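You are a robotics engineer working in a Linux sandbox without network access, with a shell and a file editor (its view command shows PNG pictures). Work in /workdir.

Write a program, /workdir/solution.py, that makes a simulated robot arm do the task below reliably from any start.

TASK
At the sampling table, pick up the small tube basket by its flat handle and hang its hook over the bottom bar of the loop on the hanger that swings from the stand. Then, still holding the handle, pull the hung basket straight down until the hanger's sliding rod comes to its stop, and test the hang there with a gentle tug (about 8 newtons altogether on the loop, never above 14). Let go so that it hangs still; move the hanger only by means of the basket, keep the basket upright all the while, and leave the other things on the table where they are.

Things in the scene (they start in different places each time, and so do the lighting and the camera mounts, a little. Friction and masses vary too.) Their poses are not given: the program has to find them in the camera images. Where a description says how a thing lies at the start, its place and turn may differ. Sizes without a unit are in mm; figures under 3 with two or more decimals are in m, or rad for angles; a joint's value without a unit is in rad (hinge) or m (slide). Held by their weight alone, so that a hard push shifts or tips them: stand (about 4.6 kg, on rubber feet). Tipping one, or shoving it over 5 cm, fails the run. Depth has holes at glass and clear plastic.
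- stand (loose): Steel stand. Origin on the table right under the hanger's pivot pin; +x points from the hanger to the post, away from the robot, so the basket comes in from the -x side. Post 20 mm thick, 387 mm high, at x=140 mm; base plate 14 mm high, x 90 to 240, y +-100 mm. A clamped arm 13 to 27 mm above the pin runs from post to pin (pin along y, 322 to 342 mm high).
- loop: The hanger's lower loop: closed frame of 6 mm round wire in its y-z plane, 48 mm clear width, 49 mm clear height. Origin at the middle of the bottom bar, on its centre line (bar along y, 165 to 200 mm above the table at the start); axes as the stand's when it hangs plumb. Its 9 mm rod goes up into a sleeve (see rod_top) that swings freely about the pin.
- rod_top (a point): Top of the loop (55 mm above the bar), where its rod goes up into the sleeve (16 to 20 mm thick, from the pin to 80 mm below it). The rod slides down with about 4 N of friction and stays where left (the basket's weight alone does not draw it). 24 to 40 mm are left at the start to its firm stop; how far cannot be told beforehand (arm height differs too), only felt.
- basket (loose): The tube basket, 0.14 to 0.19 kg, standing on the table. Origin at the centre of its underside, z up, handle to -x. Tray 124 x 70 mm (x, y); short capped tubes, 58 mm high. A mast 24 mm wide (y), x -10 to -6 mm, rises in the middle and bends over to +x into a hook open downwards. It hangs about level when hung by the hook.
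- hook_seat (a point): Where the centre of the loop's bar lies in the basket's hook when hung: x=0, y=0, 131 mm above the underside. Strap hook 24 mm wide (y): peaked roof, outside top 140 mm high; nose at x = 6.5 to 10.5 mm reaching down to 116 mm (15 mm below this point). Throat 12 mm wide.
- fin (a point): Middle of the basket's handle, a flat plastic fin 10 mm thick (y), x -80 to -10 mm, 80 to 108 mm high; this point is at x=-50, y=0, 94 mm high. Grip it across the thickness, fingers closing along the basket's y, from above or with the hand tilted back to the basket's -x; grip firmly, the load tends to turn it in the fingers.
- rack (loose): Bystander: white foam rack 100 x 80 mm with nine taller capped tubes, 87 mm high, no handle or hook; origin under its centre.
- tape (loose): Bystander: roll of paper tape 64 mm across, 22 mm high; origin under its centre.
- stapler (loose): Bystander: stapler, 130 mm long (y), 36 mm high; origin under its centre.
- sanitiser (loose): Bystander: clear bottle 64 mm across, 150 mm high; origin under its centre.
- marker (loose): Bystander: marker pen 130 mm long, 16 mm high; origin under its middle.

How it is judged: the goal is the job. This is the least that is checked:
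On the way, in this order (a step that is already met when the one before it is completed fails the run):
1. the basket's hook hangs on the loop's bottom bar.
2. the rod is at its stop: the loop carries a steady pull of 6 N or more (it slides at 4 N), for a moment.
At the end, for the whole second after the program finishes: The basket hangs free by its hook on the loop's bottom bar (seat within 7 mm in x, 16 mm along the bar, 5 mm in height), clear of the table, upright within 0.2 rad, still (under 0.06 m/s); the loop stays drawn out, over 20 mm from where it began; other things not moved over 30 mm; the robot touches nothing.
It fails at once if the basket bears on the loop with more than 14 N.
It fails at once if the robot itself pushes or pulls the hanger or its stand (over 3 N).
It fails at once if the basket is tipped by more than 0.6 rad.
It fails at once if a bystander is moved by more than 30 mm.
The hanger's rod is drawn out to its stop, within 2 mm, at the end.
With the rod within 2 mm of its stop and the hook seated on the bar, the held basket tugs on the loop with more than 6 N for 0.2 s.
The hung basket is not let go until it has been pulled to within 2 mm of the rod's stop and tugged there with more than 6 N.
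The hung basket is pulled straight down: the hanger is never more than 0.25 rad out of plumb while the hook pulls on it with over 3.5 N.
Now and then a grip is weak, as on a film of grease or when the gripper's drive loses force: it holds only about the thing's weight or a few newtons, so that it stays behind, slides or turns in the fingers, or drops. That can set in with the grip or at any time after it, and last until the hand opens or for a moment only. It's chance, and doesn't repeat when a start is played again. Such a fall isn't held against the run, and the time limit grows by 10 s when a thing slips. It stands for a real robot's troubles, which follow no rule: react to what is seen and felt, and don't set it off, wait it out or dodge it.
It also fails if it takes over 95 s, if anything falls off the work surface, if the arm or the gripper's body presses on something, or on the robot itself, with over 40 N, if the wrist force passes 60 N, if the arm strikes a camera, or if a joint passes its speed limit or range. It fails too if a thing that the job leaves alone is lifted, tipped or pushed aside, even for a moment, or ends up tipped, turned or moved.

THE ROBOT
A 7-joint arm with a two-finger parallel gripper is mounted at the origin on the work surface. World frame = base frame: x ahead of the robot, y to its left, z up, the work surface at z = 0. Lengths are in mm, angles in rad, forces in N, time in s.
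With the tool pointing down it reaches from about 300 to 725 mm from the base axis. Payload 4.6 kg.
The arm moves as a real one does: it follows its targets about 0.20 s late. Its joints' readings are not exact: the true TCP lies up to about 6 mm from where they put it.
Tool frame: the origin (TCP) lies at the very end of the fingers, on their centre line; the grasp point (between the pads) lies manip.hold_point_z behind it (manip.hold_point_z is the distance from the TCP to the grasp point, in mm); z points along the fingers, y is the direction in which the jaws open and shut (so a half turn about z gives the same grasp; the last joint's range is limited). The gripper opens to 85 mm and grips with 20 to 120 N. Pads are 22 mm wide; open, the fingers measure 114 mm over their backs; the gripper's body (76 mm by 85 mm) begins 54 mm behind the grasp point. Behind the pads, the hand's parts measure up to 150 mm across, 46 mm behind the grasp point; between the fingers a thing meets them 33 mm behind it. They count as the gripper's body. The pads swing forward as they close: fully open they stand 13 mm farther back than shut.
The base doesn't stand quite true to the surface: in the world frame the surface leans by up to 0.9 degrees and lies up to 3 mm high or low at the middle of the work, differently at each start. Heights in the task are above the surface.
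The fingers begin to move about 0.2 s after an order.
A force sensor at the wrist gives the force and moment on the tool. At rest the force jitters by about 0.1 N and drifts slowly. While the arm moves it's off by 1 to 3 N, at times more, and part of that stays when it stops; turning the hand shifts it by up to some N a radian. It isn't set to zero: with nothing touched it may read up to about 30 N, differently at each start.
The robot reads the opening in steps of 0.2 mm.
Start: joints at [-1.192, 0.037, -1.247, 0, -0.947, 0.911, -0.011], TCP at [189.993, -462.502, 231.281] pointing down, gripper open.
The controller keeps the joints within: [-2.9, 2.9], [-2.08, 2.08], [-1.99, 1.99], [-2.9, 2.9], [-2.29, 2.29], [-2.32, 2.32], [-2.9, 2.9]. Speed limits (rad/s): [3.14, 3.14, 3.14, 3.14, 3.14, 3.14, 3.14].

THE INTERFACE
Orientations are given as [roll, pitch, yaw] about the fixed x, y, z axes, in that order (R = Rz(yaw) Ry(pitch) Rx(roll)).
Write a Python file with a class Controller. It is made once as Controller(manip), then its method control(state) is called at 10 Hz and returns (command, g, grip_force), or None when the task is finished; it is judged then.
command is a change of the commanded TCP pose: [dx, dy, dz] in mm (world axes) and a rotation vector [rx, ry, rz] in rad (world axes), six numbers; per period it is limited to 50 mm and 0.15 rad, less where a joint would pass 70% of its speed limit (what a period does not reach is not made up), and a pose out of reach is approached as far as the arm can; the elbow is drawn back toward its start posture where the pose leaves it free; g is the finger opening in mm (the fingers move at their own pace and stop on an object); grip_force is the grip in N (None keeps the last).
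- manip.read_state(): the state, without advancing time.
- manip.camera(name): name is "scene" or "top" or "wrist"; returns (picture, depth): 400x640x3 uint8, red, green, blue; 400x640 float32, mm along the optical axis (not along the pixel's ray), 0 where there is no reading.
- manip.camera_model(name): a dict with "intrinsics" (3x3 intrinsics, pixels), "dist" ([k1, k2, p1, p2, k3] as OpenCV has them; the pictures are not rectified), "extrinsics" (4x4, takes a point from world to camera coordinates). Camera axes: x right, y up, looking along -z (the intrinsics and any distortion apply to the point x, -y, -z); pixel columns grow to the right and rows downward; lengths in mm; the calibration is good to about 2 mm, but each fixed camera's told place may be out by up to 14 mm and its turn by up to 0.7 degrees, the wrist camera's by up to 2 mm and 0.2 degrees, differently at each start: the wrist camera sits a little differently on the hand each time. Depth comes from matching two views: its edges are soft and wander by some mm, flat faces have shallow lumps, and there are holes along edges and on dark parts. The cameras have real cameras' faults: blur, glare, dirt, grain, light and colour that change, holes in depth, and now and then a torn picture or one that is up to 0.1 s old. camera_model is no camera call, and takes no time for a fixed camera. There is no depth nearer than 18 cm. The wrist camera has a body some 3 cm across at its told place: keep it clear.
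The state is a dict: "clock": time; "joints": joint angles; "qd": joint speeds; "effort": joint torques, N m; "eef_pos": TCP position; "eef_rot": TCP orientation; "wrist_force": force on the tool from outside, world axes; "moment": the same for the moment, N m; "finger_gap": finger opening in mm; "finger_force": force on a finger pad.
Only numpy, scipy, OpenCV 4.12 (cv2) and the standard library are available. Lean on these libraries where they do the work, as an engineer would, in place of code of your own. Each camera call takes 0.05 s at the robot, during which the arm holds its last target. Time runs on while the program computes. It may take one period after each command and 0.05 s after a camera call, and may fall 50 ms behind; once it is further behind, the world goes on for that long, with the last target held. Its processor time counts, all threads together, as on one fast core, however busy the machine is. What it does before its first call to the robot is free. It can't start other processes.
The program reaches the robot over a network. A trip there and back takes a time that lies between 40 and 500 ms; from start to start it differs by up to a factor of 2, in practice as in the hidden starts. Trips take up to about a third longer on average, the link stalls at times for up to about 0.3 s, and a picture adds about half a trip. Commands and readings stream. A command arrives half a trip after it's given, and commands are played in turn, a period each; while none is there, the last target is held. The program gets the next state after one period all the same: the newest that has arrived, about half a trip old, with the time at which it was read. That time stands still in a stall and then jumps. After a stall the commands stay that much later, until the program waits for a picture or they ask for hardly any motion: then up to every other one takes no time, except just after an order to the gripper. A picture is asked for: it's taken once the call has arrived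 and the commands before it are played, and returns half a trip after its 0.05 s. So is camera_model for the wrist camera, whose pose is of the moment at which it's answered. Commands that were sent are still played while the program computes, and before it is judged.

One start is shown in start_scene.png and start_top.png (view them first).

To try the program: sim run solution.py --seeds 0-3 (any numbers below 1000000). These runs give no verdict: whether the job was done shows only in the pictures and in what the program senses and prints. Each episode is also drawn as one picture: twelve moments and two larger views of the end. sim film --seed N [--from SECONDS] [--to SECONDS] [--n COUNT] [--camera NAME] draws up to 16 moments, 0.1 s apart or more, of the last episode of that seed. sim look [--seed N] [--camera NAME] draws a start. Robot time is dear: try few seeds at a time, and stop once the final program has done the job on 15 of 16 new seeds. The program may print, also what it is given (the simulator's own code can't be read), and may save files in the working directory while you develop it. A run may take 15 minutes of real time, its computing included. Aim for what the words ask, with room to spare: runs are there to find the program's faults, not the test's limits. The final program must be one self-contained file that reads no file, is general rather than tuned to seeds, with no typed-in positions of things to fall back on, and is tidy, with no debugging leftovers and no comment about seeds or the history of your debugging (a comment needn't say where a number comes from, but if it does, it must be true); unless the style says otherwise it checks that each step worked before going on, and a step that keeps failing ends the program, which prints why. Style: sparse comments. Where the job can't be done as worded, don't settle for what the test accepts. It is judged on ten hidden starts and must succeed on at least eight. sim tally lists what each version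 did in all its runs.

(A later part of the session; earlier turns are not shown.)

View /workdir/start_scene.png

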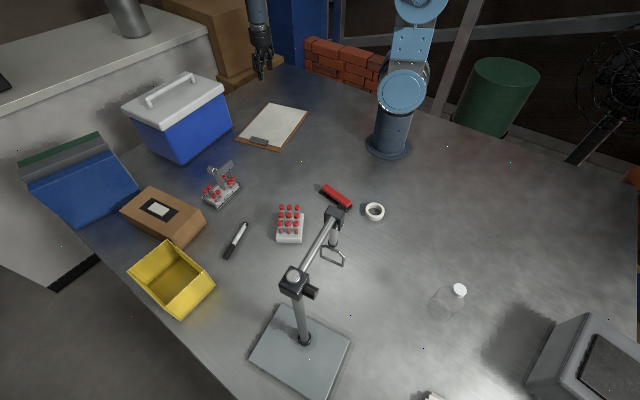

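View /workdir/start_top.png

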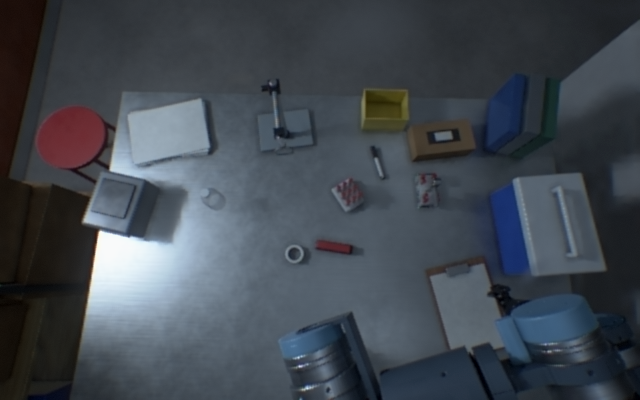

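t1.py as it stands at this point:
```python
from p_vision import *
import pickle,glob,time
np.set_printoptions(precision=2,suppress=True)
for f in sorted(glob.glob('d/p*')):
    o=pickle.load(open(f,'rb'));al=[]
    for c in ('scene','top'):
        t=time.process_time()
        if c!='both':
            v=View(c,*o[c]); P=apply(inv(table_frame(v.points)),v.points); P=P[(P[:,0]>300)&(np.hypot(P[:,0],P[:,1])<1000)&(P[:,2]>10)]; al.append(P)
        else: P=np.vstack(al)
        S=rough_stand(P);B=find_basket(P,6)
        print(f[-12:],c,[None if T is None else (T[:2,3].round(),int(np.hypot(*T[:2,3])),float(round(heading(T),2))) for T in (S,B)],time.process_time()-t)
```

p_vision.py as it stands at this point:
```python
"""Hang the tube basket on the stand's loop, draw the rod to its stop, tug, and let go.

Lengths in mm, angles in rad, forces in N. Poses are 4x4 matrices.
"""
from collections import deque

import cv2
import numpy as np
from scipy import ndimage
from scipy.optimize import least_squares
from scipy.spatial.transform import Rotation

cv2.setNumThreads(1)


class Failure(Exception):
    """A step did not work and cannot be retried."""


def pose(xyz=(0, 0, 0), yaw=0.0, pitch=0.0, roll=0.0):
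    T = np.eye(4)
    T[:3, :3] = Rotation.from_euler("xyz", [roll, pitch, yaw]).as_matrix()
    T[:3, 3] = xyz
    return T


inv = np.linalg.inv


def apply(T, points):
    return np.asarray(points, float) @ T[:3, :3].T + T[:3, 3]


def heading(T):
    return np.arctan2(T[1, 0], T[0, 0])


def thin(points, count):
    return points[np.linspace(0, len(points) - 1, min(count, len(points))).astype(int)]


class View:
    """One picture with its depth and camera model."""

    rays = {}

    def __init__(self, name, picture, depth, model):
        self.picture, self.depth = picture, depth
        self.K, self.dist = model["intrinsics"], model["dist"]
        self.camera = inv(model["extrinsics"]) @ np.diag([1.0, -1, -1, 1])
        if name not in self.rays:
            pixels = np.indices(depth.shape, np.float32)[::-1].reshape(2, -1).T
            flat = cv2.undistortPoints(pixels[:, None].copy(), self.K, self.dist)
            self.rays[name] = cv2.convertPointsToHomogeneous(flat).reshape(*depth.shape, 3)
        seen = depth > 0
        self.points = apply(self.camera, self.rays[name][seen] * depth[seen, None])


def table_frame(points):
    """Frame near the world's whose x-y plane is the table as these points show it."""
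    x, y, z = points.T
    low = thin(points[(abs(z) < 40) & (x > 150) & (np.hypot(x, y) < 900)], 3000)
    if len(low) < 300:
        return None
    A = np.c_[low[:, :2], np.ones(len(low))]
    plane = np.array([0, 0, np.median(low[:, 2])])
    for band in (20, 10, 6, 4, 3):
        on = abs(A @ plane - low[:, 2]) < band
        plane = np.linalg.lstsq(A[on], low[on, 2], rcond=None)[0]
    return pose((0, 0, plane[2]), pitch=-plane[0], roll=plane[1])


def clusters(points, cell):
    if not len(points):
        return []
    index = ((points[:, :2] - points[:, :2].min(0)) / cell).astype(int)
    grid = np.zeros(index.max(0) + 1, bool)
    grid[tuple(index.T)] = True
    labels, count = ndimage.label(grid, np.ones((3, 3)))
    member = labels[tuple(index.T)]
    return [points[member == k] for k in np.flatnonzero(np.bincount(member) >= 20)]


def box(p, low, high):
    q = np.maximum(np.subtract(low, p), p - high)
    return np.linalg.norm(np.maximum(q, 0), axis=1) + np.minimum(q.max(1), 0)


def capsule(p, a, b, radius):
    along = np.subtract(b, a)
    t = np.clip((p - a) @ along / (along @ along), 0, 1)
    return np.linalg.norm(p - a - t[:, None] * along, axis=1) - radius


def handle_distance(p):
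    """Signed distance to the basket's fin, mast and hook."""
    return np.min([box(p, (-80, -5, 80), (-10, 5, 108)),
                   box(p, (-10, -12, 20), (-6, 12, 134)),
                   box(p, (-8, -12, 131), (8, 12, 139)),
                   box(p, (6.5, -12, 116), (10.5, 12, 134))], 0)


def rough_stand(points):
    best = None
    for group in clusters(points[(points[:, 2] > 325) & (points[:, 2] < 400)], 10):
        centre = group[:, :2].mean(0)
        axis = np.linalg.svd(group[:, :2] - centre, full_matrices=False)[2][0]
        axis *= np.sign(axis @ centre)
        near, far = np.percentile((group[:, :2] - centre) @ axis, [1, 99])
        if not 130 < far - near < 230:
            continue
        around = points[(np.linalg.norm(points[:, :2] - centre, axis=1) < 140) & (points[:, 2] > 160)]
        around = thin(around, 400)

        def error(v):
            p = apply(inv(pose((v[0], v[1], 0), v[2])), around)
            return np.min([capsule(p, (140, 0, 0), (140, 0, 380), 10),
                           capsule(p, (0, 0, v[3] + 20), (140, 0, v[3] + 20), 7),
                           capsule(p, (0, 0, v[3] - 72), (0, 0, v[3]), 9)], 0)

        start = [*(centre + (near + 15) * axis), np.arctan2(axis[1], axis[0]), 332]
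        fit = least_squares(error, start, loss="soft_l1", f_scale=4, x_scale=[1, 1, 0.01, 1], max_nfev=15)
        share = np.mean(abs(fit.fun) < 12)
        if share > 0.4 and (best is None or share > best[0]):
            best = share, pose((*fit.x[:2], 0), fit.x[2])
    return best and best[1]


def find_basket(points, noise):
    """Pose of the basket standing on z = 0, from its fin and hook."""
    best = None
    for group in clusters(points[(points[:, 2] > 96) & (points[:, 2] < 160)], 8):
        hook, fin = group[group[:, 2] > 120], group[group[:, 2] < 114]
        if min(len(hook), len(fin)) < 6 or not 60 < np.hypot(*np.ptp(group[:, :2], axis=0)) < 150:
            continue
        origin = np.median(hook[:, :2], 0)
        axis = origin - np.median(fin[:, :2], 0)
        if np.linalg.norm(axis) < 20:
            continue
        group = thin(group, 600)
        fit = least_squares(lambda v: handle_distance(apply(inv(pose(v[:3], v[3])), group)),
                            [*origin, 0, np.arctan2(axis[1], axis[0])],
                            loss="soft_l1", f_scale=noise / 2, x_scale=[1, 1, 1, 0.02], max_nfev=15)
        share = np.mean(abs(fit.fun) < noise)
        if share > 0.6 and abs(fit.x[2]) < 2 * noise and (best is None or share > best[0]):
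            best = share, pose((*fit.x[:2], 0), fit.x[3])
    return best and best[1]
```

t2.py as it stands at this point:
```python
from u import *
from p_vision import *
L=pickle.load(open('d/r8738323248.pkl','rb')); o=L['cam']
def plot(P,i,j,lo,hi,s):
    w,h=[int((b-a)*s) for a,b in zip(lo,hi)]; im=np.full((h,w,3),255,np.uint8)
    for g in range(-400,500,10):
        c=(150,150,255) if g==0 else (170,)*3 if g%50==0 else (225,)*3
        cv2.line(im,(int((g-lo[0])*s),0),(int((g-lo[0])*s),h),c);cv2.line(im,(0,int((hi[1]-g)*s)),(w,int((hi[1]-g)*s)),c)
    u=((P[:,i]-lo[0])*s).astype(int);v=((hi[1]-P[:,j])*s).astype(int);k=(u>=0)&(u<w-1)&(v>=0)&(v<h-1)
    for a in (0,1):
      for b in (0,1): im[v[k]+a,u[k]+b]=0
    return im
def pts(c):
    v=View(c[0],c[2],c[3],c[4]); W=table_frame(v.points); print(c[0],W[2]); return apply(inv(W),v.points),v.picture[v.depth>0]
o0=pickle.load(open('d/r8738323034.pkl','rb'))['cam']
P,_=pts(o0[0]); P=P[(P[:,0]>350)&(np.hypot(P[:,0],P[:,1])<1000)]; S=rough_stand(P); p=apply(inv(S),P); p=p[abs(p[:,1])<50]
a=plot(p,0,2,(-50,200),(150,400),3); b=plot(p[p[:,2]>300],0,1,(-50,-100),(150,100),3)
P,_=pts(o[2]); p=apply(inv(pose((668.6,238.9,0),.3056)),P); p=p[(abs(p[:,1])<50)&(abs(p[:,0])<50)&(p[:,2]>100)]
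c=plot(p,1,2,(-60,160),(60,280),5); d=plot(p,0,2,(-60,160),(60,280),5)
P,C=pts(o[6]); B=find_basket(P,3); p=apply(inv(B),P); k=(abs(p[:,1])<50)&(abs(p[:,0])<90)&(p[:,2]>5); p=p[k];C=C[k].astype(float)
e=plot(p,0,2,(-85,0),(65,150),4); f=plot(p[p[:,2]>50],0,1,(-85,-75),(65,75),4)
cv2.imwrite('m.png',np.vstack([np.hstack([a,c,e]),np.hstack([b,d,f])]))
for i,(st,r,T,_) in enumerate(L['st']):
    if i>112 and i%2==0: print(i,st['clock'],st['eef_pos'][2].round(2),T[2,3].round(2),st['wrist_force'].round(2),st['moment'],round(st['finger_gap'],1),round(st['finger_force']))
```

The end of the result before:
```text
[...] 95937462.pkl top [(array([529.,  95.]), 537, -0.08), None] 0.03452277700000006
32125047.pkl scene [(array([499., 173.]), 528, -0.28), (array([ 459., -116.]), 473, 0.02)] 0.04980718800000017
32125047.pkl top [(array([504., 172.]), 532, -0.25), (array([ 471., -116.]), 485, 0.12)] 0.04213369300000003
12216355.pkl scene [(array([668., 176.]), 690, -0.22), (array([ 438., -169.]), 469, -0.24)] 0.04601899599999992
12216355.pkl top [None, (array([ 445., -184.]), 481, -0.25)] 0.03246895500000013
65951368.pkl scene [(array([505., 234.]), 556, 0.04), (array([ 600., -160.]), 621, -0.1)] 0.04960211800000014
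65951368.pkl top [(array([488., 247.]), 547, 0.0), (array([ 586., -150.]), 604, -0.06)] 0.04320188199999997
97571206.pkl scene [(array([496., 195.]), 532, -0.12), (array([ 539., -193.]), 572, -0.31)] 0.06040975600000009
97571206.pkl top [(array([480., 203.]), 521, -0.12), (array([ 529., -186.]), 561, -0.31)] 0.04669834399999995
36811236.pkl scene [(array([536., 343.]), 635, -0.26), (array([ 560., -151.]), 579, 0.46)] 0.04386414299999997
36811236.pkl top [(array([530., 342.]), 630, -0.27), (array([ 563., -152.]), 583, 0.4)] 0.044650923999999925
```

```bash
cd /workdir; cat > p_vision.py <<'E'
"""Hang the tube basket on the stand's loop, draw the rod to its stop, tug, and let go.

Lengths in mm, angles in rad, forces in N. Poses are 4x4 matrices.
"""
import itertools

import cv2
import numpy as np
from numpy.linalg import inv, norm
from scipy import ndimage
from scipy.optimize import least_squares
from scipy.spatial.transform import Rotation

cv2.setNumThreads(1)

PERIOD = 0.1
SEAT = 131
CAP_HEIGHT = 58
CAPS = np.array(list(itertools.product((-46, -28, 28, 46), (-20, 20))))
LOOP_WIRE = [(0, y, z) for y, z in ((-27, 0), (27, 0), (27, 43), (15, 55), (-15, 55), (-27, 43), (-27, 0))]


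class Failure(Exception):
    """The job cannot go on."""


class Retry(Exception):
    """A step did not work; the basket has to be gripped anew."""


# Geometry

def pose(xyz=(0, 0, 0), yaw=0.0, pitch=0.0, roll=0.0):
    T = np.eye(4)
    T[:3, :3] = Rotation.from_euler("xyz", [roll, pitch, yaw]).as_matrix()
    T[:3, 3] = xyz
    return T


def shift(x=0.0, y=0.0, z=0.0):
    return pose((x, y, z))


def hand(xyz, tilt):
    """Tool pose pointing down, leaning back towards -x, with the camera in front."""
    return pose(xyz, pitch=-tilt, roll=np.pi)


def apply(T, points):
    return np.asarray(points, float) @ T[:3, :3].T + T[:3, 3]


def yaw_of(T):
    return np.arctan2(T[1, 0], T[0, 0])


def pitch_of(T):
    return -np.arcsin(T[2, 0])


def difference(a, b):
    return np.r_[b[:3, 3] - a[:3, 3], Rotation.from_matrix(b[:3, :3] @ a[:3, :3].T).as_rotvec()]


def between(a, b, share):
    step = share * difference(a, b)
    T = shift(*(a[:3, 3] + step[:3]))
    T[:3, :3] = Rotation.from_rotvec(step[3:]).as_matrix() @ a[:3, :3]
    return T


def box_distance(p, low, high):
    q = np.maximum(np.subtract(low, p), p - high)
    return norm(np.maximum(q, 0), axis=1) + np.minimum(q.max(1), 0)


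def line_distance(p, a, b):
    along = np.subtract(b, a)
    t = np.clip((p - a) @ along / (along @ along), 0, 1)
    return norm(p - a - t[:, None] * along, axis=1)


def wire_distance(p):
    return np.min([line_distance(p, a, b) for a, b in zip(LOOP_WIRE, LOOP_WIRE[1:])], 0)


def inside(p, low, high):
    return ((p > low) & (p < high)).all(1)


def thin(points, count):
    return points[np.linspace(0, len(points) - 1, min(count, len(points))).astype(int)]


# Vision

def red_mask(picture):
    r, g, b = cv2.split(cv2.GaussianBlur(picture, (0, 0), 1.2).astype(np.float32))
    return r > 1.5 * np.maximum(g, b) + 8


class Camera:
    """A camera model, with its pose in OpenCV's axes."""

    def __init__(self, model):
        self.K, self.dist = model["intrinsics"], model["dist"]
        self.pose = inv(model["extrinsics"]) @ np.diag([1.0, -1, -1, 1])

    def rays(self, pixels):
        flat = cv2.undistortPoints(np.array(pixels, np.float32, order="C")[:, None], self.K, self.dist)
        return cv2.convertPointsToHomogeneous(flat)[:, 0]

    def pixels(self, points):
        return cv2.projectPoints(points, np.zeros(3), np.zeros(3), self.K, self.dist)[0][:, 0]


class Cloud:
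    """What stands on the table, as points in the frame `table`, whose z = 0 is the surface."""

    CELL = 4

    def __init__(self, picture, depth, camera):
        seen = depth > 0
        self.table, self.eye = np.eye(4), camera.pose[:3, 3]
        self.points, self.red = np.zeros((0, 3)), np.zeros(0, bool)
        if not seen.any():
            return
        points = apply(camera.pose, camera.rays(np.argwhere(seen)[:, ::-1]) * depth[seen, None])
        in_reach = (points[:, 0] > 250) & (np.hypot(points[:, 0], points[:, 1]) < 1050)
        low = thin(points[in_reach & (abs(points[:, 2]) < 40)], 3000)
        if len(low) < 1000:
            return
        A = np.c_[low[:, :2], np.ones(len(low))]
        plane = np.array([0, 0, np.median(low[:, 2])])
        for band in (20, 10, 6, 4, 3, 3):
            on = abs(A @ plane - low[:, 2]) < band
            plane = np.linalg.lstsq(A[on], low[on, 2], rcond=None)[0]
        self.table = pose((0, 0, plane[2]), pitch=-plane[0], roll=plane[1])
        self.eye = apply(inv(self.table), self.eye)
        points = apply(inv(self.table), points)
        keep = in_reach & (points[:, 2] > 8) & (points[:, 2] < 420)
        self.points, self.red = points[keep], red_mask(picture)[seen][keep]

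    def layer(self, low, high):
        return (self.points[:, 2] > low) & (self.points[:, 2] < high)

    def match(self, parts):
        """Best score (up to 1) and level pose of a plan-view template of (points, spots, weight)."""
        anchor = self.points[parts[0][0], :2]
        if not len(anchor):
            return 0.0, None
        margin = int(max(norm(spots, axis=1).max() for _, spots, _ in parts) / self.CELL) + 2
        corner = anchor.min(0) - 60 - margin * self.CELL
        rows, columns = ((np.ptp(anchor, axis=0) + 120) / self.CELL).astype(int)
        shape = (rows + 2 * margin, columns + 2 * margin)
        index = np.round((self.points[:, :2] - corner) / self.CELL).astype(int)
        grids = []
        for chosen, spots, weight in parts:
            grid = np.zeros(shape, np.float32)
            grid[tuple(index[chosen & inside(index, -1, shape)].T)] = 1
            grids.append(np.minimum(2.5 * cv2.GaussianBlur(grid, (0, 0), 1), 1) * (weight / len(spots)))
        best = 0.0, None
        for yaw in np.arange(-np.pi, np.pi, 0.07):
            score = np.zeros((rows, columns), np.float32)
            turn = pose(yaw=yaw)[:2, :2].T / self.CELL
            for grid, (_, spots, _) in zip(grids, parts):
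                for i, j in np.round(spots @ turn).astype(int) + margin:
                    score += grid[i:i + rows, j:j + columns]
            _, peak, _, (j, i) = cv2.minMaxLoc(cv2.blur(score, (3, 3)))
            if peak > best[0]:
                best = peak, pose((*(corner + np.add((i, j), margin) * self.CELL), 0), yaw)
        return best

    def rough_stand(self):
        plate = list(itertools.product((105, 165, 225), (-85, -45, 45, 85)))
        return self.match([(self.layer(335, 380), [(x, 0) for x in range(-5, 120, 20)], 0.5),
                           (self.layer(335, 380), [(-25, 0), (60, -30), (60, 30)], -0.5),
                           (self.layer(376, 398), [(140, 0)], 0.2),
                           (self.layer(9, 21), plate, 0.3)])

    def rough_basket(self, height=0.0):
        def layer(low, high):
            return self.layer(height + low, height + high)

        return self.match([(layer(46, 68) & self.red, CAPS, 0.4),
                           (layer(98, 117), [(x, 0) for x in range(-72, -15, 11)], 0.4),
                           (layer(98, 117), [(-50, -22), (-50, 22), (40, 0)], -0.3),
                           (layer(124, 148), [(0, 0)], 0.2)])

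    def loop(self, stand):
        """World pose of the loop near a rough pose of the stand, or None."""
        frame = pose((*stand[:2, 3], 0), yaw_of(stand))
        p = apply(inv(frame), self.points)
        p = p[inside(p, (-45, -70, 125), (45, 70, 262))]
        if len(p) < 150:
            return None
        # Depth shows the wire's near side; its centre line lies a little farther along each ray.
        rays = p - apply(inv(frame), self.eye)
        p = p + 2.2 * rays / norm(rays, axis=1)[:, None]
        x = np.median(p[:, 0])
        p = thin(p[abs(p[:, 0] - x) < 9], 600)
        if len(p) < 100:
            return None
        start = [x, np.percentile(p[:, 1], [4, 96]).mean(), np.percentile(p[:, 2], 6), 0]
        fit = least_squares(lambda v: wire_distance(apply(inv(pose(v[:3], v[3])), p)), start,
                            loss="cauchy", f_scale=2.5, x_scale=[1, 1, 1, 0.04], max_nfev=30)
        found = pose(fit.x[:3], fit.x[3])
        on = apply(inv(found), p[fit.fun < 4])
        sides = np.sum(on[:, 1] > 22), np.sum(on[:, 1] < -22), np.sum((on[:, 2] < 4) & (abs(on[:, 1]) < 22))
        return self.table @ frame @ found if min(sides) > 15 and len(on) > 0.4 * len(p) else None

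    def basket(self, height=0.0):
        """World pose of the basket with its underside near this height, or None."""
        score, frame = self.rough_basket(height)
        if score < 0.55:
            return None
        frame = frame @ shift(z=height)
        p = apply(inv(frame), self.points)
        p = thin(p[inside(p, (-95, -20, 90), (25, 20, 152))], 700)

        def error(v):
            q = apply(inv(pose(v[:3], v[3], v[4])), p)
            fin = box_distance(q, (-80, -5, 60), (0, 5, 108))
            roof = 0.85 * (q[:, 2] - 140) + 0.53 * abs(q[:, 0])
            hook = np.maximum(box_distance(q, (-10, -12, 60), (10.5, 12, 140)), roof)
            return np.r_[np.minimum(fin, hook), 0.06 * q[:, 1]]

        fit = least_squares(error, np.zeros(5), loss="soft_l1", f_scale=0.7,
                            x_scale=[1, 1, 1, 0.02, 0.02], max_nfev=25)
        if np.mean(abs(fit.fun[:len(p)]) < 2) < 0.7:
            return None
        return self.table @ frame @ pose(fit.x[:3], fit.x[3], fit.x[4])


class SlipWatch:
    """Follows the basket between the fingers by the outlines of its red caps in the wrist picture."""

    def __init__(self, picture, camera, basket, pivot):
        self.camera, self.pivot = camera, pivot
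        self.to_camera = inv(camera.pose) @ basket
        red = red_mask(picture)
        pixels = np.argwhere(red & ~ndimage.binary_erosion(red))[:, ::-1]
        if len(pixels) < 40:
            raise Retry("the basket is not seen in the hand")
        eye = inv(self.to_camera)
        rays = camera.rays(pixels) @ eye[:3, :3].T
        outline = eye[:3, 3] + rays * (CAP_HEIGHT - eye[2, 3]) / rays[:, 2:]
        self.outline = thin(outline[norm(outline[:, None, :2] - CAPS, axis=2).min(1) < 12], 120)
        if len(self.outline) < 40:
            raise Retry("the basket is not seen in the hand")

    def motion(self, v):
        return pose(self.pivot + (v[0], 0, v[1]), pitch=v[2]) @ shift(*-self.pivot)

    def slip(self, picture):
        """The basket's pose relative to where it was when gripped, or None if it is not seen."""
        red = red_mask(picture).astype(np.uint8)
        field = (cv2.distanceTransform(1 - red, cv2.DIST_L2, 5)
                 - cv2.distanceTransform(red, cv2.DIST_L2, 5) + red)

        def error(v):
            pixels = self.camera.pixels(apply(self.to_camera @ self.motion(v), self.outline))
            return ndimage.map_coordinates(field, pixels.T[::-1], float, order=1, cval=20)

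        def refine(start):
            fit = least_squares(lambda v: np.r_[error(v), 0.5 * v[:2]], start, loss="soft_l1",
                                x_scale=[1, 1, 0.02], max_nfev=15)
            return np.mean(abs(fit.fun[:-2]) < 2.5), fit.x

        share, v = refine(np.zeros(3))
        if share < 0.8:
            grid = itertools.product((-8, 0, 8), (-16, -8, 0, 8), np.arange(-0.5, 0.9, 0.1))
            starts = sorted(grid, key=lambda v: np.minimum(abs(error(v)), 10).sum())[:3]
            share, v = max([(share, v), *map(refine, starts)], key=lambda fit: fit[0])
        return self.motion(v) if share > 0.45 else None
E
cat > t1.py <<'E'
from p_vision import *
import pickle,glob,time
np.set_printoptions(precision=2,suppress=True,linewidth=200)
def sh(T): return None if T is None else f'{T[:3,3].round(1)} yaw {yaw_of(T):.3f} p {pitch_of(T):.3f}'
for f in sorted(glob.glob('d/p*')):
    o=pickle.load(open(f,'rb'))
    for c in ('scene','top'):
        t=time.process_time(); C=Cloud(o[c][0],o[c][1],Camera(o[c][2]));t1=time.process_time()-t
        print(f[-9:],c[:3],[f'{s:.2f} {sh(T)}' for s,T in (C.rough_stand(),C.rough_basket())],round(t1,2),round(time.process_time()-t,2))
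o=pickle.load(open('d/r8738323248.pkl','rb'))['cam']
for i in range(2,7):
    c=o[i];t=time.process_time();C=Cloud(c[2],c[3],Camera(c[4])); B=C.basket(); print(sh(C.loop(pose((668,238,0),.3))),sh(B),sh(C.table),time.process_time()-t)
c=o[8];w=SlipWatch(c[2],Camera(c[4]),B,np.array([-51,0,96.]))
for i in range(6,11): t=time.process_time();print(sh(w.slip(o[i][2])),time.process_time()-t)
E
OMP_NUM_THREADS=1 python3 t1.py
```

```text
87530.pkl sce ['0.97 [568.1 148.6   0. ] yaw -0.272 p 0.000', '0.73 [ 523.1 -196.4    0. ] yaw 0.778 p -0.000'] 0.04 0.09
87530.pkl top ['0.88 [580.9 152.6   0. ] yaw -0.342 p 0.000', '0.00 None'] 0.04 0.07
47349.pkl sce ['0.91 [683.8 221.4   0. ] yaw 0.288 p -0.000', '0.86 [ 552.1 -416.1    0. ] yaw -0.482 p 0.000'] 0.04 0.09
47349.pkl top ['0.95 [676.6 242.9   0. ] yaw 0.288 p -0.000', '0.00 None'] 0.04 0.06
54089.pkl sce ['0.98 [654.5  87.1   0. ] yaw -0.272 p 0.000', '0.87 [ 389.6 -299.     0. ] yaw -0.132 p 0.000'] 0.04 0.08
54089.pkl top ['0.86 [644.7  95.5   0. ] yaw -0.272 p 0.000', '0.00 None'] 0.03 0.05
35583.pkl sce ['0.96 [668.7 222.    0. ] yaw -0.272 p 0.000', '0.82 [ 464.3 -137.6    0. ] yaw 0.148 p -0.000'] 0.04 0.08
35583.pkl top ['0.92 [665.  215.2   0. ] yaw -0.272 p 0.000', '0.10 [371.1 -97.3   0. ] yaw 2.038 p -0.000'] 0.04 0.07
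18338.pkl sce ['0.93 [541.2  83.5   0. ] yaw 0.148 p -0.000', '0.44 [503.  -23.3   0. ] yaw 0.218 p -0.000'] 0.04 0.08
18338.pkl top ['0.98 [549.  83.   0.] yaw 0.218 p -0.000', '0.19 [394.4 -19.4   0. ] yaw 2.948 p -0.000'] 0.04 0.07
31262.pkl sce ['0.97 [492.1 253.1   0. ] yaw -0.272 p 0.000', '0.81 [ 536.7 -189.9    0. ] yaw 0.288 p -0.000'] 0.04 0.08
31262.pkl top ['0.91 [492.8 259.9   0. ] yaw -0.202 p 0.000', '0.16 [ 465.6 -167.6    0. ] yaw 2.738 p -0.000'] 0.04 0.06
37462.pkl sce ['0.93 [548.4  92.6   0. ] yaw -0.132 p 0.000', '0.51 [538.2 -54.3   0. ] yaw -0.552 p 0.000'] 0.04 0.08
37462.pkl top ['0.93 [530.4  94.6   0. ] yaw -0.062 p 0.000', '0.13 [426.   3.   0.] yaw 2.598 p -0.000'] 0.04 0.06
25047.pkl sce ['0.96 [493.5 172.1   0. ] yaw -0.272 p 0.000', '0.82 [ 462.3 -112.9    0. ] yaw 0.008 p -0.000'] 0.04 0.06
25047.pkl top ['0.89 [504.4 172.1   0. ] yaw -0.272 p 0.000', '0.11 [437.6 -48.6   0. ] yaw 1.828 p -0.000'] 0.03 0.07
16355.pkl sce ['0.98 [664.1 179.2   0. ] yaw -0.272 p 0.000', '0.85 [ 437.7 -166.7    0. ] yaw -0.272 p 0.000'] 0.04 0.07
16355.pkl top ['0.83 [672.5 158.9   0. ] yaw -0.202 p 0.000', '0.00 None'] 0.04 0.05
51368.pkl sce ['0.99 [495.1 237.    0. ] yaw 0.008 p -0.000', '0.87 [ 599.  -153.2    0. ] yaw 0.008 p -0.000'] 0.04 0.08
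51368.pkl top ['0.90 [491.3 247.9   0. ] yaw 0.008 p -0.000', '0.04 [431.9  40.7   0. ] yaw -0.482 p 0.000'] 0.03 0.06
71206.pkl sce ['0.92 [492.6 208.1   0. ] yaw -0.272 p 0.000', '0.85 [ 540.2 -188.6    0. ] yaw -0.272 p 0.000'] 0.04 0.08
71206.pkl top ['0.89 [480.9 202.9   0. ] yaw -0.132 p 0.000', '0.00 None'] 0.04 0.06
11236.pkl sce ['0.97 [542.8 352.9   0. ] yaw -0.412 p 0.000', '0.79 [ 559.8 -145.5    0. ] yaw 0.498 p -0.000'] 0.04 0.09
11236.pkl top ['0.95 [531.2 337.1   0. ] yaw -0.202 p 0.000', '0.03 [408.5  13.8   0. ] yaw -0.202 p 0.000'] 0.04 0.08
[682.6 227.2 179.3] yaw 0.272 p 0.021 None [0.  0.  6.1] yaw 0.000 p 0.020 0.07275157599999993
[682.4 227.1 179.2] yaw 0.273 p 0.021 None [0.  0.  6.3] yaw -0.000 p 0.020 0.05492298299999998
[682.5 227.1 179.3] yaw 0.272 p 0.021 None [0.  0.  6.3] yaw 0.000 p 0.020 0.05855795499999994
[682.9 227.1 179.4] yaw 0.276 p 0.020 None [0. 0. 6.] yaw 0.000 p 0.019 0.057253654000000154
None [ 541.1 -413.    -6.7] yaw -0.430 p 0.024 [0.  0.  6.2] yaw 0.000 p 0.021 0.07942935099999993
None 0.05159672000000004
[0. 0. 0.] yaw 0.000 p -0.000 0.04362189399999972
[-0.  0. -0.] yaw 0.000 p 0.000 0.011814938999999747
[ 0.2  0.  -0. ] yaw 0.000 p -0.004 0.011507849000000014
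[1.1 0.  0.2] yaw 0.000 p -0.019 0.010415998000000037
```

```bash
cd /workdir; python3 - <<'E'
s=open('p_vision.py').read()
s=s.replace('''def red_mask(picture):
    r, g, b = cv2.split(cv2.GaussianBlur(picture, (0, 0), 1.2).astype(np.float32))
    return r > 1.5 * np.maximum(g, b) + 8
''','''def red_mask(picture, ratio=1.5):
    sample = picture[::10, ::10].reshape(-1, 3) + 1.0
    cast = np.median(sample / sample[:, 1:2], 0).astype(np.float32)
    r, g, b = cv2.split(cv2.GaussianBlur(picture, (0, 0), 1.2) / cast)
    return r > ratio * np.maximum(g, b) + 6
''')
s=s.replace("red_mask(picture)[seen]","red_mask(picture, 1.08)[seen]")
s=s.replace('''[(layer(46, 68) & self.red, CAPS, 0.4),
                           (layer(98, 117), [(x, 0) for x in range(-72, -15, 11)], 0.4),
''','''[(layer(98, 117), [(x, 0) for x in range(-72, -15, 11)], 0.4),
''').replace('''                           (layer(124, 148), [(0, 0)], 0.2)])''','''                           (layer(124, 148), [(0, 0)], 0.2),
                           (layer(44, 68) & self.red, CAPS, 0.4)])''')
open('p_vision.py','w').write(s)
E
OMP_NUM_THREADS=1 python3 t1.py
```

```text
87530.pkl sce ['0.97 [568.1 148.6   0. ] yaw -0.272 p 0.000', '0.73 [ 524.1 -196.     0. ] yaw 0.708 p -0.000'] 0.05 0.13
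87530.pkl top ['0.88 [580.9 152.6   0. ] yaw -0.342 p 0.000', '0.77 [ 524.9 -196.     0. ] yaw 0.708 p -0.000'] 0.06 0.13
47349.pkl sce ['0.91 [683.8 221.4   0. ] yaw 0.288 p -0.000', '0.90 [ 552.7 -413.4    0. ] yaw -0.412 p 0.000'] 0.05 0.14
47349.pkl top ['0.95 [676.6 242.9   0. ] yaw 0.288 p -0.000', '0.77 [ 538.5 -399.3    0. ] yaw -0.412 p 0.000'] 0.04 0.11
54089.pkl sce ['0.98 [654.5  87.1   0. ] yaw -0.272 p 0.000', '0.87 [ 388.5 -299.6    0. ] yaw -0.132 p 0.000'] 0.05 0.12
54089.pkl top ['0.86 [644.7  95.5   0. ] yaw -0.272 p 0.000', '0.81 [ 378.5 -295.     0. ] yaw -0.132 p 0.000'] 0.04 0.1
35583.pkl sce ['0.96 [668.7 222.    0. ] yaw -0.272 p 0.000', '0.82 [ 465.1 -139.1    0. ] yaw 0.078 p -0.000'] 0.04 0.11
35583.pkl top ['0.92 [665.  215.2   0. ] yaw -0.272 p 0.000', '0.89 [ 458.4 -144.4    0. ] yaw 0.148 p -0.000'] 0.04 0.12
18338.pkl sce ['0.93 [541.2  83.5   0. ] yaw 0.148 p -0.000', '0.58 [ 844.3 -582.9    0. ] yaw -0.202 p 0.000'] 0.04 0.12
18338.pkl top ['0.98 [549.  83.   0.] yaw 0.218 p -0.000', '0.87 [507.5 -31.2   0. ] yaw 0.008 p -0.000'] 0.04 0.11
31262.pkl sce ['0.97 [492.1 253.1   0. ] yaw -0.272 p 0.000', '0.83 [ 537.  -189.3    0. ] yaw 0.288 p -0.000'] 0.04 0.12
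31262.pkl top ['0.91 [492.8 259.9   0. ] yaw -0.202 p 0.000', '0.80 [ 534.9 -178.7    0. ] yaw 0.288 p -0.000'] 0.04 0.1
37462.pkl sce ['0.93 [548.4  92.6   0. ] yaw -0.132 p 0.000', '0.61 [537.2 -54.2   0. ] yaw -0.552 p 0.000'] 0.05 0.12
37462.pkl top ['0.93 [530.4  94.6   0. ] yaw -0.062 p 0.000', '0.79 [515.9 -51.6   0. ] yaw -0.552 p 0.000'] 0.04 0.11
25047.pkl sce ['0.96 [493.5 172.1   0. ] yaw -0.272 p 0.000', '0.81 [ 459.9 -112.     0. ] yaw 0.078 p -0.000'] 0.05 0.11
25047.pkl top ['0.89 [504.4 172.1   0. ] yaw -0.272 p 0.000', '0.84 [ 471.8 -115.1    0. ] yaw 0.008 p -0.000'] 0.04 0.11
16355.pkl sce ['0.98 [664.1 179.2   0. ] yaw -0.272 p 0.000', '0.89 [ 439.3 -164.     0. ] yaw -0.202 p 0.000'] 0.05 0.12
16355.pkl top ['0.83 [672.5 158.9   0. ] yaw -0.202 p 0.000', '0.94 [ 445.6 -183.9    0. ] yaw -0.272 p 0.000'] 0.04 0.11
51368.pkl sce ['0.99 [495.1 237.    0. ] yaw 0.008 p -0.000', '0.89 [ 599.5 -151.1    0. ] yaw 0.008 p -0.000'] 0.04 0.12
51368.pkl top ['0.90 [491.3 247.9   0. ] yaw 0.008 p -0.000', '0.86 [ 585.8 -146.6    0. ] yaw 0.008 p -0.000'] 0.04 0.1
71206.pkl sce ['0.92 [492.6 208.1   0. ] yaw -0.272 p 0.000', '0.91 [ 541.9 -188.1    0. ] yaw -0.272 p 0.000'] 0.05 0.12
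71206.pkl top ['0.89 [480.9 202.9   0. ] yaw -0.132 p 0.000', '0.83 [ 530.3 -182.     0. ] yaw -0.202 p 0.000'] 0.04 0.11
11236.pkl sce ['0.97 [542.8 352.9   0. ] yaw -0.412 p 0.000', '0.79 [ 559.  -146.6    0. ] yaw 0.498 p -0.000'] 0.04 0.12
11236.pkl top ['0.95 [531.2 337.1   0. ] yaw -0.202 p 0.000', '0.87 [ 563.9 -147.3    0. ] yaw 0.498 p -0.000'] 0.04 0.12
[682.6 227.2 179.3] yaw 0.272 p 0.021 None [0.  0.  6.1] yaw 0.000 p 0.020 0.08665124600000018
[682.4 227.1 179.2] yaw 0.273 p 0.021 None [0.  0.  6.3] yaw -0.000 p 0.020 0.06953437399999984
[682.5 227.1 179.3] yaw 0.272 p 0.021 None [0.  0.  6.3] yaw 0.000 p 0.020 0.0747234670000001
[682.9 227.1 179.4] yaw 0.276 p 0.020 None [0. 0. 6.] yaw 0.000 p 0.019 0.07436696800000009
None [ 541.1 -413.    -6.7] yaw -0.430 p 0.024 [0.  0.  6.2] yaw 0.000 p 0.021 0.093552721
None 0.05637919299999972
None 0.037996009999999636
[ 0.  0. -0.] yaw 0.000 p 0.000 0.011413147999999929
[-0.1  0.   0. ] yaw 0.000 p 0.000 0.00972747800000029
[0.5 0.  0.3] yaw 0.000 p -0.010 0.012665500000000218
```

```bash
cd /workdir; python3 - <<'E'
s=open('p_vision.py').read()
s=s.replace('''                           (layer(124, 148), [(0, 0)], 0.2),
''','''                           (layer(124, 148), [(0, 0)], 0.2),
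                           (layer(44, 98), list(itertools.product((-45, 0, 45), (-50, 50))), -0.3),
''')
s=s.replace('''        self.table, self.eye = np.eye(4), camera.pose[:3, 3]
''','''        self.table, self.eye, self.focal = np.eye(4), camera.pose[:3, 3], camera.K[0, 0]
''')
s=s.replace('''    def match(self, parts):''','''    def obstacles(self, basket):
        """Plan positions and heights of solid things, without the basket, the hanger and stray points."""
        p = self.points[self.layer(12, 156)]
        p = p[~inside(apply(inv(basket), p)[:, :2], (-95, -48), (75, 48))]
        cells, member = np.unique(np.ravel_multi_index((p // 10).astype(int).T + 128, (256,) * 3),
                                  return_inverse=True)
        area = np.bincount(member, (norm(p - self.eye, axis=1) / self.focal) ** 2)
        return (np.transpose(np.unravel_index(cells[area > 40], (256,) * 3)) - 127.5) * 10

    def match(self, parts):''')
open('p_vision.py','w').write(s)
E
cat > p_ctrl.py <<'E'


# Planning

def wrist(tcp):
    """The last wrist bend's position relative to the shoulder."""
    return apply(tcp, (0, 0, -368)) - (0, 0, 295)


def grip_pose(tilt):
    """Tool pose on the fin, far enough back for the wrist camera to stay clear of the hanger."""
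    x = np.clip(-51 - 80 * np.cos(tilt) + 123 * np.sin(tilt), -64, -49)
    return hand((x, 0, 95), tilt) @ shift(z=18.7)


def choose_grip(basket, loop):
    """Lean the hand back as far as the arm can without folding up against its joint limits."""
    places = basket, loop @ shift(STANDOFF, 0, -ENTRY), loop @ shift(z=-SEAT - 40)
    for degrees in range(34, 22, -1):
        grip = grip_pose(np.radians(degrees))
        if min(norm(wrist(place @ grip)) for place in places) > (290 if degrees > 27 else FOLDED):
            return grip
    raise Failure("the basket or the stand is too near the robot's base")


def subdivide(waypoints):
    return waypoints[:1] + [between(a, b, k / 8) for a, b in zip(waypoints, waypoints[1:]) for k in range(1, 9)]


def trajectory(waypoints, speed):
    """One pose a period, with ramps, and slower where the arm is folded and its joints turn fast."""
    path = subdivide(waypoints)
    times = [0.0]
    for a, b in zip(path, path[1:]):
        step, u, v = difference(a, b), wrist(a), wrist(b)
        times.append(times[-1] + max(norm(step[:3]) / speed, norm(step[3:]) / 0.9, 1e-4,
                                     norm((u - v)[:2]) / norm(u[:2]) / 1.1,
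                                     abs(norm(u) - norm(v)) / (110 if norm(u) < 420 else 300)))
    ramp = np.ones(6 if speed > 100 else 3)
    progress = np.cumsum(np.convolve(np.ones(int(times[-1] / PERIOD) + 1), ramp))
    for place in np.interp(progress / progress[-1] * times[-1], times, range(len(path))):
        k = min(int(place), len(path) - 2)
        yield between(path[k], path[k + 1], place - k)


def stand_clearance(loop, tcp, basket=None):
    frame = [(0, 0, z) for z in range(60, 190, 20)] + [(x, 0, 170) for x in range(0, 140, 20)]
    stand = apply(loop, LOOP_WIRE + frame + [(140, 0, z) for z in range(-180, 220, 20)])
    p = apply(inv(tcp), stand)
    gaps = [box_distance(p, (-45, -75, -400), (45, 75, -45)), box_distance(p, (-15, -57, -45), (15, 57, 0)),
            norm(p - (80, -5, -142), axis=1) - 25]
    if basket is not None:
        p = apply(inv(basket), stand)
        gaps += [box_distance(p, (-62, -35, 0), (62, 35, 58)), box_distance(p, (-10, -12, 0), (11, 12, 140))]
    return np.min(gaps)


def detour(start, goal, outwards):
    middle = between(start, goal, 0.5)
    return [start, shift(*outwards * middle[:2, 3] / norm(middle[:2, 3])) @ middle, goal]


def plan_transit(start, goal, loop):
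    routes = [detour(start, goal, -back) for back in (0, 50, 100, 150)]
    return max(routes, key=lambda route: min(45, *(stand_clearance(loop, T) for T in subdivide(route))))[1:]


def plan_carry(basket, grip, loop, bar_height, obstacles):
    """Basket poses up to the standoff, as low as the things on the table allow."""
    best = None
    for outwards, standoff in itertools.product((0, 40, -40, 80, -80, 130, -130, 180), (STANDOFF, -100)):
        route = detour(basket, loop @ shift(standoff, 0, -bar_height), outwards)
        path = subdivide(route)
        under = np.any([inside(apply(inv(T), obstacles)[:, :2], (-80, -55), (80, 55)) for T in path], 0)
        height = obstacles[under, 2].max(initial=0) + CARRY_GAP
        path = [T @ shift(z=height) for T in path]
        cost = height + 0.15 * abs(outwards) - 0.1 * standoff
        if (best is None or cost < best[0]) and all(
                norm(wrist(T @ grip)) > FOLDED and stand_clearance(loop, T @ grip, T) > 24 for T in path[1:]):
            best = cost, [T @ shift(z=height) for T in route]
    if best is None:
        raise Failure("no clear way from the basket to the loop")
    return best[1] + [loop @ shift(STANDOFF, 0, -ENTRY)]


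class Controller:
    def __init__(self, manip):
        self.manip = manip
        self.state = self.target = None
        self.gap, self.grip_force = OPEN, GRIP_FORCE
        self.loop = self.bar_height = self.basket = self.obstacles = None
        self.grip = self.first_grip = self.watch = self.weight = None
        self.hung, self.drawn = False, 0.0
        self.job = self.run()

    def control(self, state):
        self.fresh = self.state is None or state["clock"] > self.state["clock"]
        self.state = state
        if self.target is None:
            self.target = self.tcp()
        try:
            goal = next(self.job)
        except StopIteration:
            return None
        except Failure as reason:
            self.say(f"stopped: {reason}")
            return None
        step, self.target = difference(self.target, goal), goal
        return step, self.gap, self.grip_force

    def say(self, text):
        print(f"{self.state['clock']:5.1f} s  {text}")

    # Sensing and motion

    def tcp(self):
        return pose(self.state["eef_pos"], *self.state["eef_rot"][::-1])

    def force(self):
        return np.asarray(self.state["wrist_force"])

    def cloud(self, name):
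        return Cloud(*self.manip.camera(name), Camera(self.manip.camera_model(name)))

    def hold(self, seconds):
        """Stay put, and return the mean wrist force."""
        forces = []
        for _ in range(round(seconds / PERIOD)):
            yield self.target
            forces.append(self.force())
        return np.mean(forces, 0)

    def settle(self, guard):
        """Wait until the arm rests; return whether it rests on its target."""
        still = 0
        for _ in range(30):
            before = self.tcp()
            yield self.target
            guard()
            if not self.fresh:
                continue
            still = still + 1 if norm(difference(before, self.tcp())[:3]) < 0.4 else 0
            miss = difference(self.tcp(), self.target)
            if still and norm(miss[:3]) < 1.0 and norm(miss[3:]) < 0.008:
                return True
            if still > 8:
                break
        return False

    def move(self, *waypoints, speed, limit=15.0, check=None):
        """Go through the waypoints; stop and raise Retry if the wrist force changes by over the limit."""
        start = self.force()

        def guard():
            if norm(self.force() - start) > limit:
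                raise Blocked("the hand met something")
            if check:
                check()

        for _ in range(3):
            try:
                for goal in trajectory([self.target, *waypoints], speed):
                    yield goal
                    guard()
                if (yield from self.settle(guard)):
                    return
            except Blocked:
                yield self.tcp()
                raise
            # What the arm left out is not made up, so go on from where it is.
            self.target, waypoints, speed = self.tcp(), waypoints[-1:], min(speed, 60)
        if norm(difference(self.target, waypoints[0])[:3]) > 3:
            raise Retry("the arm cannot reach its goal")

    def fingers(self, gap):
        self.gap = gap
        start = self.state["finger_gap"]
        for _ in range(20):
            before = self.state["finger_gap"]
            yield self.target
            now = self.state["finger_gap"]
            if abs(now - gap) < 1 or (self.fresh and abs(now - before) < 0.3 and abs(now - start) > 2):
                return

    def track(self):
        """Update the grip from the wrist picture; return the basket's turn in the fingers since it was gripped."""
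        if self.state["finger_gap"] < 5:
            raise Retry("the handle slipped out of the fingers")
        known = self.first_grip @ inv(self.grip)
        for _ in range(2):
            slip = self.watch.slip(self.manip.camera("wrist")[0])
            if slip is not None and norm(apply(slip, (0, 0, SEAT)) - apply(known, (0, 0, SEAT))) < 2.5:
                return pitch_of(known)
        if slip is None:
            raise Retry("the basket is no longer seen in the hand")
        self.grip = inv(slip) @ self.first_grip
        self.say(f"the basket has turned {pitch_of(slip):+.2f} rad in the fingers")
        return pitch_of(slip)

    def check_carried(self):
        if abs(self.track()) > 0.08:
            raise Retry("the grip does not hold")

    # Steps

    def survey(self):
        stands, baskets = [], []
        for _ in range(3):
            for name in ("top", "scene"):
                cloud = self.cloud(name)
                stands.append(cloud.rough_stand())
                baskets.append((*cloud.rough_basket(), cloud))
            stand_score, stand = max(stands, key=lambda found: found[0])
            basket_score, self.basket, cloud = max(baskets, key=lambda found: found[0])
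            if min(stand_score, basket_score) > 0.65:
                break
        if min(stand_score, basket_score) < 0.45:
            raise Failure(f"the {'stand' if stand_score < basket_score else 'basket'} is not seen")
        self.obstacles = cloud.obstacles(self.basket)
        return stand

    def measure_loop(self, stand):
        for side in (0, -25, 25):
            view = stand @ hand((-128, side, 250), 0.58)
            yield from self.move(*plan_transit(self.target, view, stand @ shift(z=182)), speed=300, limit=25)
            last = None
            for _ in range(4):
                cloud = self.cloud("wrist")
                loop = cloud.loop(stand)
                if loop is not None and last is not None and norm(difference(last, loop)[:3]) < 1.5:
                    self.loop = between(last, loop, 0.5)
                    self.bar_height = (inv(cloud.table) @ self.loop)[2, 3]
                    self.say(f"loop found, bar {self.bar_height:.0f} mm above the table")
                    return
                last = loop
        raise Failure("the loop is not seen hanging still")

    def measure_basket(self):
        for back, side in ((-95, 0), (-75, 20), (-115, -20)):
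            view = self.basket @ hand((back, side, 200), 0.5)
            yield from self.move(*plan_transit(self.target, view, self.loop), speed=250, limit=25)
            for _ in range(2):
                cloud = self.cloud("wrist")
                found = cloud.basket()
                if found is None:
                    continue
                found = inv(cloud.table) @ found
                self.basket = cloud.table @ pose((*found[:2, 3], 0), yaw_of(found))
                return
        raise Failure("the basket is not seen standing on the table")

    def grasp(self):
        grip = choose_grip(self.basket, self.loop)
        self.gap, self.grip_force = 40, GRIP_FORCE
        yield from self.move(self.basket @ shift(-8, 0, 40) @ grip, self.basket @ grip, speed=90, limit=10)
        self.empty = yield from self.hold(0.2)
        yield from self.fingers(0)
        if not 7 < self.state["finger_gap"] < 12:
            raise Retry(f"the fingers closed to {self.state['finger_gap']:.0f} mm, not on the handle")
        # The pads centre and square the fin, which leaves only its place between them to chance.
        seen = inv(self.basket) @ self.tcp()
        self.grip = self.first_grip = hand((seen[0, 3], 0, seen[2, 3]), -pitch_of(seen))
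        picture = self.manip.camera("wrist")[0]
        self.watch = SlipWatch(picture, Camera(self.manip.camera_model("wrist")), self.tcp() @ inv(self.grip),
                               apply(self.grip, (0, 0, -self.manip.hold_point_z)))

    def lift(self):
        yield from self.move(self.basket @ shift(z=14) @ self.grip, speed=40)
        self.weight = (self.empty - (yield from self.hold(0.3)))[2]
        self.check_carried()
        self.say(f"basket lifted, {self.weight:.1f} N")

    def carry(self):
        route = plan_carry(self.basket, self.grip, self.loop, self.bar_height, self.obstacles)
        print([T[:3,3].round() for T in route], np.degrees(pitch_of(self.grip)))
        ticks = itertools.count(1)

        def check():
            if next(ticks) % 6 == 0 or self.state["finger_gap"] < 5:
                self.check_carried()

        yield from self.move(*(T @ self.grip for T in route), speed=130, limit=10, check=check)
        self.check_carried()

    def hook(self):
        """Pass the hook through the loop until the mast just meets the bar, then lower it around the bar."""
        yield from self.move(self.loop @ shift(4, 0, -ENTRY) @ self.grip, speed=45, limit=4)
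        self.check_carried()
        self.tare = yield from self.hold(0.4)
        yield from self.move(self.loop @ shift(4, 0, -118) @ self.grip, self.loop @ shift(0, 0, -124) @ self.grip,
                             speed=20, limit=3)
        self.hung = True

    def load(self):
        return (self.force() - self.tare) @ self.loop[:3, 2]

    def pull(self):
        depth=-7
        for i in range(400):
            if i%8==7: self.track()
            if self.load()>8: break
            if self.fresh: depth+=0.6 if depth<17 else 0.15
            if depth>46: raise Failure('no stop')
            yield self.loop@shift(z=-SEAT-depth)@self.grip
        yield from self.hold(1)
        self.say(f'{depth} {self.load()}')
        self.track()
        while self.load()>2.5:
            depth-=0.15
            yield self.loop@shift(z=-SEAT-depth)@self.grip
        yield from self.hold(0.5)
        self.basket=self.loop@shift(z=-SEAT-depth)
        yield from self.fingers(40)
        yield from self.move(self.basket@shift(-15,0,40)@self.grip, speed=60)
        self.gap=OPEN
        yield from self.move(self.basket@hand((-110,0,205),.5), speed=120)
        for _ in range(4):
            c=self.cloud('wrist'); L=c.loop(self.loop); B=c.basket(self.bar_height-depth)
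            print([None if T is None else difference(np.eye(4),inv(self.loop)@T).round(3) for T in (L,B@shift(z=SEAT))])

    def run(self):
        stand = self.survey()
        for f in (lambda:self.measure_loop(stand),self.measure_basket,self.grasp,self.lift,self.carry,self.hook,self.pull):
            self.phase=f.__name__
            yield from f()
E
python3 - <<'E'
s=open('/workdir/p_vision.py').read()
s=s.replace('''SEAT = 131
''','''OPEN = 85
GRIP_FORCE = 110
FOLDED = 258      # least distance from shoulder to wrist that keeps the joints off their limits
CARRY_GAP = 25    # between the carried basket and whatever is under it
STANDOFF = -45    # the basket's x in the loop's frame before the hook goes in
ENTRY = 102       # the bar's height above the basket's underside while the hook goes in
SEAT = 131        # the same when it hangs
''')
s=s.replace('''# Geometry''','''class Blocked(Retry):
    """A move met an unexpected force."""


# Geometry''')
open('/workdir/p_vision.py','w').write(s)
E
cat p_vision.py p_ctrl.py rec.py > dev.py; sim run dev.py --seeds 0,23
```

```text
seed 0: ran (46.19 s, 0.69 s of it while the program computed)
  peaks (forces smoothed over 0.04 s; joint_speed as a share of its limit): {'wrist_N': 8.18, 'joint_speed': 0.61}
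  printed:
    LOG d/r6497383769.pkl
      4.1 s  loop found, bar 171 mm above the table
     12.9 s  basket lifted, 1.9 N
    [array([ 525., -194.,   46.]), array([448., -13.,  48.]), array([531., 163.,  50.]), array([531., 163.,  69.])] -34.043562791389505
     38.3 s  28.399999999999892 9.760538881741928
    Traceback (most recent call last):
      File "/workdir/dev.py", line 641, in control
        try: r=s.c.control(st)
               ~~~~~~~~~~~^^^^
      File "/workdir/dev.py", line 399, in control
        goal = next(self.job)
      File "/workdir/dev.py", line 622, in run
        yield from f()
      File "/workdir/dev.py", line 616, in pull
        print([None if T is None else difference(np.eye(4),inv(self.loop)@T).round(3) for T in (L,B@shift(z=SEAT))])
                                                                                                  ~^~~~~~~~~~~~~~
    ValueError: matmul: Input operand 0 does not have enough dimensions (has 0, gufunc core with signature (n?,k),(k,m?)->(n?,m?) requires 1)
seed 23: ran (47.4 s, 0.69 s of it while the program computed)
  peaks (forces smoothed over 0.04 s; joint_speed as a share of its limit): {'wrist_N': 7.96, 'joint_speed': 0.46}
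  printed:
    LOG d/r6497383342.pkl
      4.2 s  loop found, bar 175 mm above the table
     13.0 s  basket lifted, 2.1 N
    [array([ 444., -171.,   25.]), array([509.,  11.,  24.]), array([574., 193.,  23.]), array([627., 181.,  71.])] -27.08957311875441
     39.4 s  30.199999999999875 9.660244268322936
    Traceback (most recent call last):
      File "/workdir/dev.py", line 641, in control
        try: r=s.c.control(st)
               ~~~~~~~~~~~^^^^
      File "/workdir/dev.py", line 399, in control
        goal = next(self.job)
      File "/workdir/dev.py", line 622, in run
        yield from f()
      File "/workdir/dev.py", line 616, in pull
        print([None if T is None else difference(np.eye(4),inv(self.loop)@T).round(3) for T in (L,B@shift(z=SEAT))])
                                                                                                  ~^~~~~~~~~~~~~~
    ValueError: matmul: Input operand 0 does not have enough dimensions (has 0, gufunc core with signature (n?,k),(k,m?)->(n?,m?) requires 1)
seed 0 drawn, picture: /workdir/pics/film_17_0.png
seed 23 drawn, picture: /workdir/pics/film_17_23.png
2 run
```

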